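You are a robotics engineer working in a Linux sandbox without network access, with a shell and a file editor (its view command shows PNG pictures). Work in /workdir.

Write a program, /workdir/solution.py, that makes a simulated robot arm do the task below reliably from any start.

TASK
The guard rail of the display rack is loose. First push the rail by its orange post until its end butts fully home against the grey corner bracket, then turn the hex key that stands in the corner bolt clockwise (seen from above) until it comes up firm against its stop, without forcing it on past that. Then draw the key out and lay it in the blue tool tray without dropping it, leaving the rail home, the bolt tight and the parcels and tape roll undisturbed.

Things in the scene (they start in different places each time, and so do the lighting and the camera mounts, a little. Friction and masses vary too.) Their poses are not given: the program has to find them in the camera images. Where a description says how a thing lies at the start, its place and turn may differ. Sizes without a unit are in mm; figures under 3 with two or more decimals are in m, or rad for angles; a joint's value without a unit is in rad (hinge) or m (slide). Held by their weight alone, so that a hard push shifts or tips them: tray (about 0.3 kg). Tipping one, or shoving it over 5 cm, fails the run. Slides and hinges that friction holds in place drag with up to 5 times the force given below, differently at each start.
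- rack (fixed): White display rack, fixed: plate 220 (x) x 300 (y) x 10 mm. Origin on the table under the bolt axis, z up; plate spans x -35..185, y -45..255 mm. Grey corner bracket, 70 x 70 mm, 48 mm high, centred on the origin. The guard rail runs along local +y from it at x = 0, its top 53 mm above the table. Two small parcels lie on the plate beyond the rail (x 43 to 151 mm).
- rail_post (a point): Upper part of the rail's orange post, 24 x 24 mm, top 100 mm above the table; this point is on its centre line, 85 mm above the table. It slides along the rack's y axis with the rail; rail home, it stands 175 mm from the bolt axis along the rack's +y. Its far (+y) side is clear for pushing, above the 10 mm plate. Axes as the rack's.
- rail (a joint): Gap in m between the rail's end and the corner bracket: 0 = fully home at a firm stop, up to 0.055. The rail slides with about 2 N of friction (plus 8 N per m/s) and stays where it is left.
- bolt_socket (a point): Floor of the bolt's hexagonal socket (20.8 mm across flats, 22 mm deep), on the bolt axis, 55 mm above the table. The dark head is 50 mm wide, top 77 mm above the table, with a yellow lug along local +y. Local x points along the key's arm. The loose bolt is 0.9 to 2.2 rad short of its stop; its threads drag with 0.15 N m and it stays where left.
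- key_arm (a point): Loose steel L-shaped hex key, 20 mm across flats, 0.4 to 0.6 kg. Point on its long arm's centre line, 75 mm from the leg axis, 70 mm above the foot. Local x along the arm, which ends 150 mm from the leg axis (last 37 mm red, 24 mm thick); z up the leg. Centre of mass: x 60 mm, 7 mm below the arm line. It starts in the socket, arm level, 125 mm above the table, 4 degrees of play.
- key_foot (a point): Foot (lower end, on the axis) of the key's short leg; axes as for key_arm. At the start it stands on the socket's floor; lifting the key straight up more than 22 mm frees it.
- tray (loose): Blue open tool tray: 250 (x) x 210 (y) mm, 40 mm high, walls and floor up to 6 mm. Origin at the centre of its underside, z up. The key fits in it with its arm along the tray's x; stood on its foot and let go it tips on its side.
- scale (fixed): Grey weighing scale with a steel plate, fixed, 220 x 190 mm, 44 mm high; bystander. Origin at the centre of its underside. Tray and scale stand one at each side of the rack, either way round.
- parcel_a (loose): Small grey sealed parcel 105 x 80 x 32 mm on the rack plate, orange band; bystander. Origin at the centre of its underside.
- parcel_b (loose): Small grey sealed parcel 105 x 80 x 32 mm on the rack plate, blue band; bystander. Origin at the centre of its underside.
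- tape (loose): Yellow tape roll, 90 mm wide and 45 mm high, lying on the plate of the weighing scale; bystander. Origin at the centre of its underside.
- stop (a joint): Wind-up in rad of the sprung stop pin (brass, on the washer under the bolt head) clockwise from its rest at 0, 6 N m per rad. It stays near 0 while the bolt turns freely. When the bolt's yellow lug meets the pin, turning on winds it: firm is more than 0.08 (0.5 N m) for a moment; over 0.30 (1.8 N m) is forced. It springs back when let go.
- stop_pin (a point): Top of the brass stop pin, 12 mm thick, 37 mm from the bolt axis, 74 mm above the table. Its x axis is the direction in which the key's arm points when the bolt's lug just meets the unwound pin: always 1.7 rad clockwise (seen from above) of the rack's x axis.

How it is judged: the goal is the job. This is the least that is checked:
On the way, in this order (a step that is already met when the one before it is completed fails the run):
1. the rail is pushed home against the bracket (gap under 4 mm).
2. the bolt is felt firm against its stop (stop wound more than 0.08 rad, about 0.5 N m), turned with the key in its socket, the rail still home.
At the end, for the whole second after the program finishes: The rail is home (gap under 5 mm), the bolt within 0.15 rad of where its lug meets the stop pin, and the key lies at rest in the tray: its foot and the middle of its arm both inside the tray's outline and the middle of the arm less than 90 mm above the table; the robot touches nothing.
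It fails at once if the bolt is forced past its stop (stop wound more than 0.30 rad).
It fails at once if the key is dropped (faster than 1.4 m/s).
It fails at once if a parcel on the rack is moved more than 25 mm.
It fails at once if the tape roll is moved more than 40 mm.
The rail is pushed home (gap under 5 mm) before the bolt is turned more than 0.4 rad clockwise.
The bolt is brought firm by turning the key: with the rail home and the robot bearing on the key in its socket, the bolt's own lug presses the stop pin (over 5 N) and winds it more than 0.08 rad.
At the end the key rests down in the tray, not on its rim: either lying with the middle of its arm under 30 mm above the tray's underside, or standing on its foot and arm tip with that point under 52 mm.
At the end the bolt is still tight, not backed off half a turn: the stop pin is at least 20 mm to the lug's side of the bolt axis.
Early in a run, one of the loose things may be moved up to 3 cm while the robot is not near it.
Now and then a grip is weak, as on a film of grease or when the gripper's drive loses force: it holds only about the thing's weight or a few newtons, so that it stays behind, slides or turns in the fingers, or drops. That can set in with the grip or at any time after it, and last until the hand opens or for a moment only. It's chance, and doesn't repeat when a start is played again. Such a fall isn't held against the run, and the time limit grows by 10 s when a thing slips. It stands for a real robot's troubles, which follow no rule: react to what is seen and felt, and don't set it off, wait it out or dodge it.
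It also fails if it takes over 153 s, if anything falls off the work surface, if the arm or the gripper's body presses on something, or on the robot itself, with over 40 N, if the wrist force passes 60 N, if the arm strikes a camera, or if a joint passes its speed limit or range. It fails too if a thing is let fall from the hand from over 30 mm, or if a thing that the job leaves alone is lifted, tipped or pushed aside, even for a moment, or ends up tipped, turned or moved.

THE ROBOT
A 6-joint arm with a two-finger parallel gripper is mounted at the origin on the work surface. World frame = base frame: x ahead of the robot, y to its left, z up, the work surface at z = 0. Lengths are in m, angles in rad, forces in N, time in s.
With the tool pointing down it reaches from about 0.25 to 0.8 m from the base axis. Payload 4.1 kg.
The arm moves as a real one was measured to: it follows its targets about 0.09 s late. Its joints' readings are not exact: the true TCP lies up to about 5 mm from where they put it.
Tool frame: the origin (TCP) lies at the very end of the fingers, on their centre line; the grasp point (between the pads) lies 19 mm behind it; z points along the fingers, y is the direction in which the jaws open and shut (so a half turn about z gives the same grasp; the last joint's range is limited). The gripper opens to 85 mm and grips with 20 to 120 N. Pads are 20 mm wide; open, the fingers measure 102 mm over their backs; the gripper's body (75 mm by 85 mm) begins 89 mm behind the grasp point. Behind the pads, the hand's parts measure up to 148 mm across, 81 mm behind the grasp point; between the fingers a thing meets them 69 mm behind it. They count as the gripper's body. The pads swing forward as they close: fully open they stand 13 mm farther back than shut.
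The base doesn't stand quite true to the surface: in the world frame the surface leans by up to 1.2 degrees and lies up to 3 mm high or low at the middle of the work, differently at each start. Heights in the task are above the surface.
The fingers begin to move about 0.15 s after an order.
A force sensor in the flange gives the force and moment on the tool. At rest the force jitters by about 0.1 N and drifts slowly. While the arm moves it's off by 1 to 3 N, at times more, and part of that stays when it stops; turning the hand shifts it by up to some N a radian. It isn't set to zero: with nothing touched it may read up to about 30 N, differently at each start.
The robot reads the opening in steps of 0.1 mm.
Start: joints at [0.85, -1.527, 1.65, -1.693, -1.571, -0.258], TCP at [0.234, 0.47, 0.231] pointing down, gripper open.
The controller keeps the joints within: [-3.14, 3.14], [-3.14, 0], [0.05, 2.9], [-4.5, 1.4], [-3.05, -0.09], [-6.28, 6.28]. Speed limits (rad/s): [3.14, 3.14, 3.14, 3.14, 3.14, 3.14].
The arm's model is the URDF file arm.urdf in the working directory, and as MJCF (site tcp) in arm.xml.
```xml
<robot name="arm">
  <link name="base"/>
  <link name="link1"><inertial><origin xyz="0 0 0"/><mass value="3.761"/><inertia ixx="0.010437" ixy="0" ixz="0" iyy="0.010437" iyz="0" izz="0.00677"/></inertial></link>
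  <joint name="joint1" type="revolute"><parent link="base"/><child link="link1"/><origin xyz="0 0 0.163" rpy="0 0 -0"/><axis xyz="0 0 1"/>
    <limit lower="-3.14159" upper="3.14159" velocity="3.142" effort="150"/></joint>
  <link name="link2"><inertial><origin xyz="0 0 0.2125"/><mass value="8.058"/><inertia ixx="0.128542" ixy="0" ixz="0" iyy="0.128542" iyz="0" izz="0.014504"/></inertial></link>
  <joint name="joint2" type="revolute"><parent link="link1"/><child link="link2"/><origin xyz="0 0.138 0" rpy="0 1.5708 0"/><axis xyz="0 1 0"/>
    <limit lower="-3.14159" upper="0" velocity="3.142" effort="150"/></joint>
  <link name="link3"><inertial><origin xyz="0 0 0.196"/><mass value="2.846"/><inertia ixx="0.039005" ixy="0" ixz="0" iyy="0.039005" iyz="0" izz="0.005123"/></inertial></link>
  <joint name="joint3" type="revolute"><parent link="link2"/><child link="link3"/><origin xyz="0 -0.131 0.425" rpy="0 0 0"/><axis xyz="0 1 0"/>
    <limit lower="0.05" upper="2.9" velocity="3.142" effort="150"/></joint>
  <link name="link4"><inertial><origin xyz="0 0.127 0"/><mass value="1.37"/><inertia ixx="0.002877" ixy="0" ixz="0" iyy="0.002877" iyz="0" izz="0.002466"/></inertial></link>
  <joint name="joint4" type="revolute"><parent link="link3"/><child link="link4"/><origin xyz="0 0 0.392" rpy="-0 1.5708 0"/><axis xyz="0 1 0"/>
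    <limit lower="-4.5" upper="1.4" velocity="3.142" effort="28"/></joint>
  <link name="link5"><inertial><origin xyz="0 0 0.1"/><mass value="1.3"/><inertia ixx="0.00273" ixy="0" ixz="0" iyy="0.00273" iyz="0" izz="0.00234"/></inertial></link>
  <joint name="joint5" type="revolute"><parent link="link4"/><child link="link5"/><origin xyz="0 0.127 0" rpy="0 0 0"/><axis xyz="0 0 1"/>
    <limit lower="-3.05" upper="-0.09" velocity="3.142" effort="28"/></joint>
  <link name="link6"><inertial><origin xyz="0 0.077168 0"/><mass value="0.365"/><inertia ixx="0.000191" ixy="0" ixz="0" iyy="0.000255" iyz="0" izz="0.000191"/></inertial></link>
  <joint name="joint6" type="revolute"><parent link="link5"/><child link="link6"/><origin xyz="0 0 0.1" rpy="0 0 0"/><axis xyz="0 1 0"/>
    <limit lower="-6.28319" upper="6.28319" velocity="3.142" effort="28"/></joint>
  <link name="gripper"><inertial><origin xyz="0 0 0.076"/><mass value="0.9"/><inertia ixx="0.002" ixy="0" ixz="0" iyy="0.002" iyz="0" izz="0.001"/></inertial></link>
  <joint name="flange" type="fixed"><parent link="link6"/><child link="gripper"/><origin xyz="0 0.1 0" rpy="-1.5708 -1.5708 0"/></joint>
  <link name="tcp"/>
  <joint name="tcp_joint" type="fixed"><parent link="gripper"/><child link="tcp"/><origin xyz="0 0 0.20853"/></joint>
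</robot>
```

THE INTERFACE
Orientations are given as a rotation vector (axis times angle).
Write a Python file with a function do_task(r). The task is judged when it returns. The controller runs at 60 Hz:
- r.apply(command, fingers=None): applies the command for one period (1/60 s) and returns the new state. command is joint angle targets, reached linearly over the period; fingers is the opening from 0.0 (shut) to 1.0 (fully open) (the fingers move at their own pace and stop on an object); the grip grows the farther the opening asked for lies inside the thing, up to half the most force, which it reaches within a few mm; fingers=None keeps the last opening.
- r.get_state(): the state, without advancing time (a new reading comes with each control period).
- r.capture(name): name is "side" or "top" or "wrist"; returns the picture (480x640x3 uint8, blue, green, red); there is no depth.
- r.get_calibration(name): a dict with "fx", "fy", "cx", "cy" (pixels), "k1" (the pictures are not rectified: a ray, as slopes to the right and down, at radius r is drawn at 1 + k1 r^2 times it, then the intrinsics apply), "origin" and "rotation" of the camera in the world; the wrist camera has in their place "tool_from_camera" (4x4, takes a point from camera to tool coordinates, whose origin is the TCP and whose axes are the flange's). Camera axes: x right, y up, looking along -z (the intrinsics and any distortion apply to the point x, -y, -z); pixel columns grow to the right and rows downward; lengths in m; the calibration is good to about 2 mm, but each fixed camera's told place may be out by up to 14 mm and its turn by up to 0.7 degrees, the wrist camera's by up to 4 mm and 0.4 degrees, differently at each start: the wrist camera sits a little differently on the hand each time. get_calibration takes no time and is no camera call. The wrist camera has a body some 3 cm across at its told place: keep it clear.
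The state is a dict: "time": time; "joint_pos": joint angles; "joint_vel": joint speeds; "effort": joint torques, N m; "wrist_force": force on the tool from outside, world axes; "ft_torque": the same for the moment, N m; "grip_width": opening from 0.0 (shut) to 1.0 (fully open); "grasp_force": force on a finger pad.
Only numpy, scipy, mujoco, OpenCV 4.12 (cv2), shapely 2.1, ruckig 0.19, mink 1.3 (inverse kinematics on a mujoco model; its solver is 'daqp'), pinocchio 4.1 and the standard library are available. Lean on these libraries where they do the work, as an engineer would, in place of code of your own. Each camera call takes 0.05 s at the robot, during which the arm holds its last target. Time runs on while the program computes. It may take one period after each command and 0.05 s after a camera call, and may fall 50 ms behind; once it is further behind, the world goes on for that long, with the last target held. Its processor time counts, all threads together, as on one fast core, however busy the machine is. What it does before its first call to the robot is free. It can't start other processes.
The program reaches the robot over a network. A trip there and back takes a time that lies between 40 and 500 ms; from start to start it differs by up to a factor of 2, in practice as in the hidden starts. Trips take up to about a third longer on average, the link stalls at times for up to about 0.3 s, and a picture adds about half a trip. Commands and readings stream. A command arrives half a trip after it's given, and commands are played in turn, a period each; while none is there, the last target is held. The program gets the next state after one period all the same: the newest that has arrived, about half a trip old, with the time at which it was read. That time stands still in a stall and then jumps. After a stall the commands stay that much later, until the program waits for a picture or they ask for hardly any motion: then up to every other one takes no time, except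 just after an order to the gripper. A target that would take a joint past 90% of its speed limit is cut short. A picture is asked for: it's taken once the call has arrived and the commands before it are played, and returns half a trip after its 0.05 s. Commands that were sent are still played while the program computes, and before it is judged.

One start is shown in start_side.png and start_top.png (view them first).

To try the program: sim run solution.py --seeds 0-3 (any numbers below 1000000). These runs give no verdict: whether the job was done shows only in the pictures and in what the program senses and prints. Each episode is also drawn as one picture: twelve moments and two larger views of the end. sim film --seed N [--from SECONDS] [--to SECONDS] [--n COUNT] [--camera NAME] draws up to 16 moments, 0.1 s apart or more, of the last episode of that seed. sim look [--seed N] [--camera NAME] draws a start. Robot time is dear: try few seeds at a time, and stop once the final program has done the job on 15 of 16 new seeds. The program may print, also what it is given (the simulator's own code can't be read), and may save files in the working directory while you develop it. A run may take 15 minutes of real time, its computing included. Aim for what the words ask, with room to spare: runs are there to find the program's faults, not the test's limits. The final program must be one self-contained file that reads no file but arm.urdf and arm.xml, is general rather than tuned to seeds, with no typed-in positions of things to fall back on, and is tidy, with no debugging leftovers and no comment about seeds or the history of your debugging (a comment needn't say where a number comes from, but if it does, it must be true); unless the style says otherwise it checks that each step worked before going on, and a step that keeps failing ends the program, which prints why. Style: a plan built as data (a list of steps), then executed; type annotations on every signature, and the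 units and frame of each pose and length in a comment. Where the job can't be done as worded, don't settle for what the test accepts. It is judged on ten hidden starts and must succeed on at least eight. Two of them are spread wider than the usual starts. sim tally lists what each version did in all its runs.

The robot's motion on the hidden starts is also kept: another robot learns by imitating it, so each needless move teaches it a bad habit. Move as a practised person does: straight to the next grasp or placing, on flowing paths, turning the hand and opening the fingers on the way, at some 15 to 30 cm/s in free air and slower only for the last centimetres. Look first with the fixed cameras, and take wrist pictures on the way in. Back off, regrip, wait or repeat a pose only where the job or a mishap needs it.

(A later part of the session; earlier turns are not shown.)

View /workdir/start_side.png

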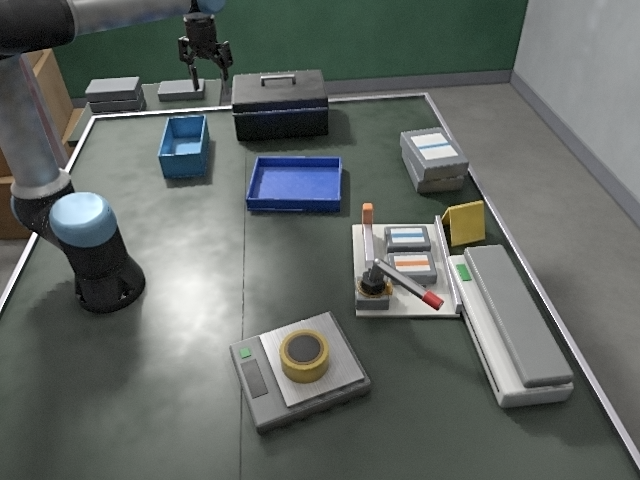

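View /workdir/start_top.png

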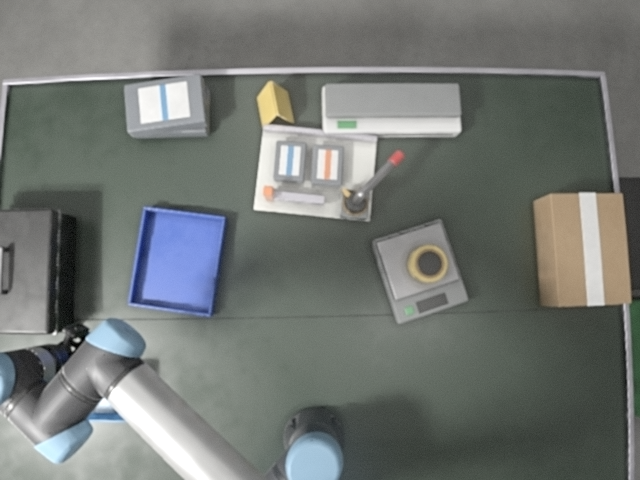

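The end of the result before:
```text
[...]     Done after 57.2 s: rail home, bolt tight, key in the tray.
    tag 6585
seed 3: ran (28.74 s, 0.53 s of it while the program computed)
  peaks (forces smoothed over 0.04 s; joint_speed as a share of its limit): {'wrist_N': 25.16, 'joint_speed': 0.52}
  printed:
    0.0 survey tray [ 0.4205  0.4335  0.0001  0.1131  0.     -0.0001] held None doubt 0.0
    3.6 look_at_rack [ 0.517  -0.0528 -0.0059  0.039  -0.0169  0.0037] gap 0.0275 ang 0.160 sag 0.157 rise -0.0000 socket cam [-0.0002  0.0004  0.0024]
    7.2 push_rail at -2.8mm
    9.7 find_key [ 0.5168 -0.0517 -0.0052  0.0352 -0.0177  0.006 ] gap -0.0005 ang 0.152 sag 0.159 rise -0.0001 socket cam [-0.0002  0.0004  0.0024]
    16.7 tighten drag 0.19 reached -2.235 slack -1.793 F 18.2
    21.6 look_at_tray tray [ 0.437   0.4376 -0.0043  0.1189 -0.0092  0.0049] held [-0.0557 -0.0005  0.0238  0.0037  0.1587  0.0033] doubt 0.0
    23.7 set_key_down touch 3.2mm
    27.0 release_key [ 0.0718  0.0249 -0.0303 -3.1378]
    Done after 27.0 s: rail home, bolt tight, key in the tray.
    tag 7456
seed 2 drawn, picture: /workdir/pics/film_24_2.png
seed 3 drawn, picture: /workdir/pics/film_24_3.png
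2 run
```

View /workdir/pics/film_24_3.png

```bash
cd /workdir; cat > shots.py <<'E'
import pickle,sys,cv2,numpy as np
ims=[]
for t in sys.argv[1:]:
    t,*sel=t.split(':');S=pickle.load(open(f'data/r{t}.pkl','rb'))['shots'];print([(i,s[0]) for i,s in enumerate(S)])
    ims+=[S[int(i)][1] for i in sel[0].split(',')] if sel else [s[1] for s in S]
while len(ims)%3:ims.append(ims[0]*0)
cv2.imwrite('pics/z2.png',np.vstack([np.hstack(ims[i:i+3]) for i in range(0,len(ims),3)]))
E
python shots.py 6585:3,4,5,6,7 7456:2,3,4; python plot.py 7456
```

View /workdir/pics/z2.png

View /workdir/pics/z.png

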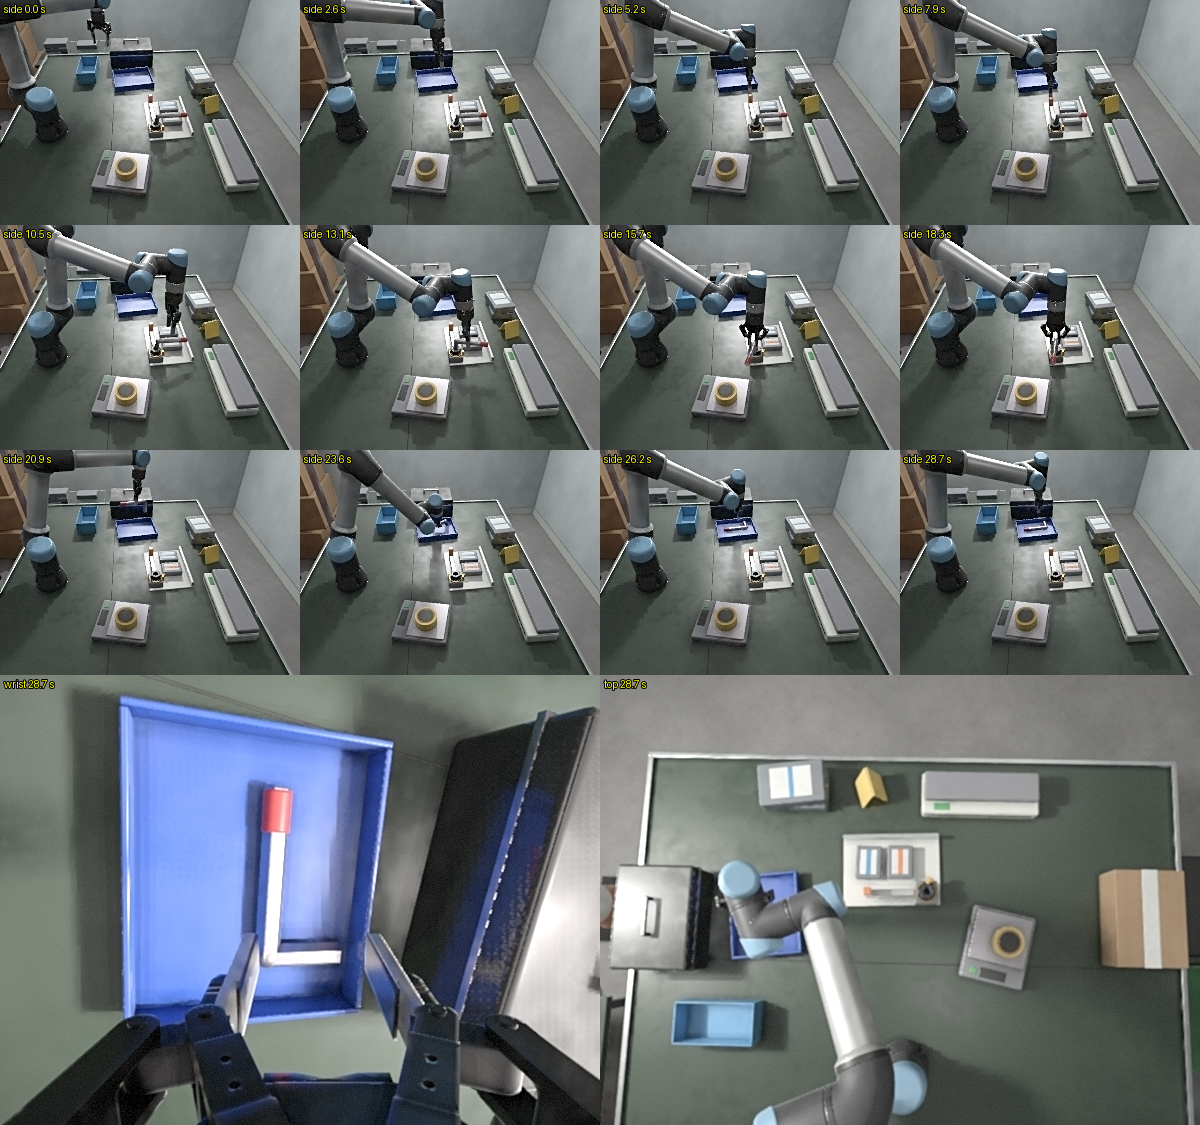

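```text
[(0, 'top'), (1, 'wrist'), (2, 'wrist'), (3, 'wrist'), (4, 'wrist'), (5, 'top'), (6, 'side'), (7, 'wrist'), (8, 'top'), (9, 'wrist'), (10, 'top'), (11, 'wrist')]
[(0, 'top'), (1, 'wrist'), (2, 'wrist'), (3, 'wrist'), (4, 'wrist')]
```

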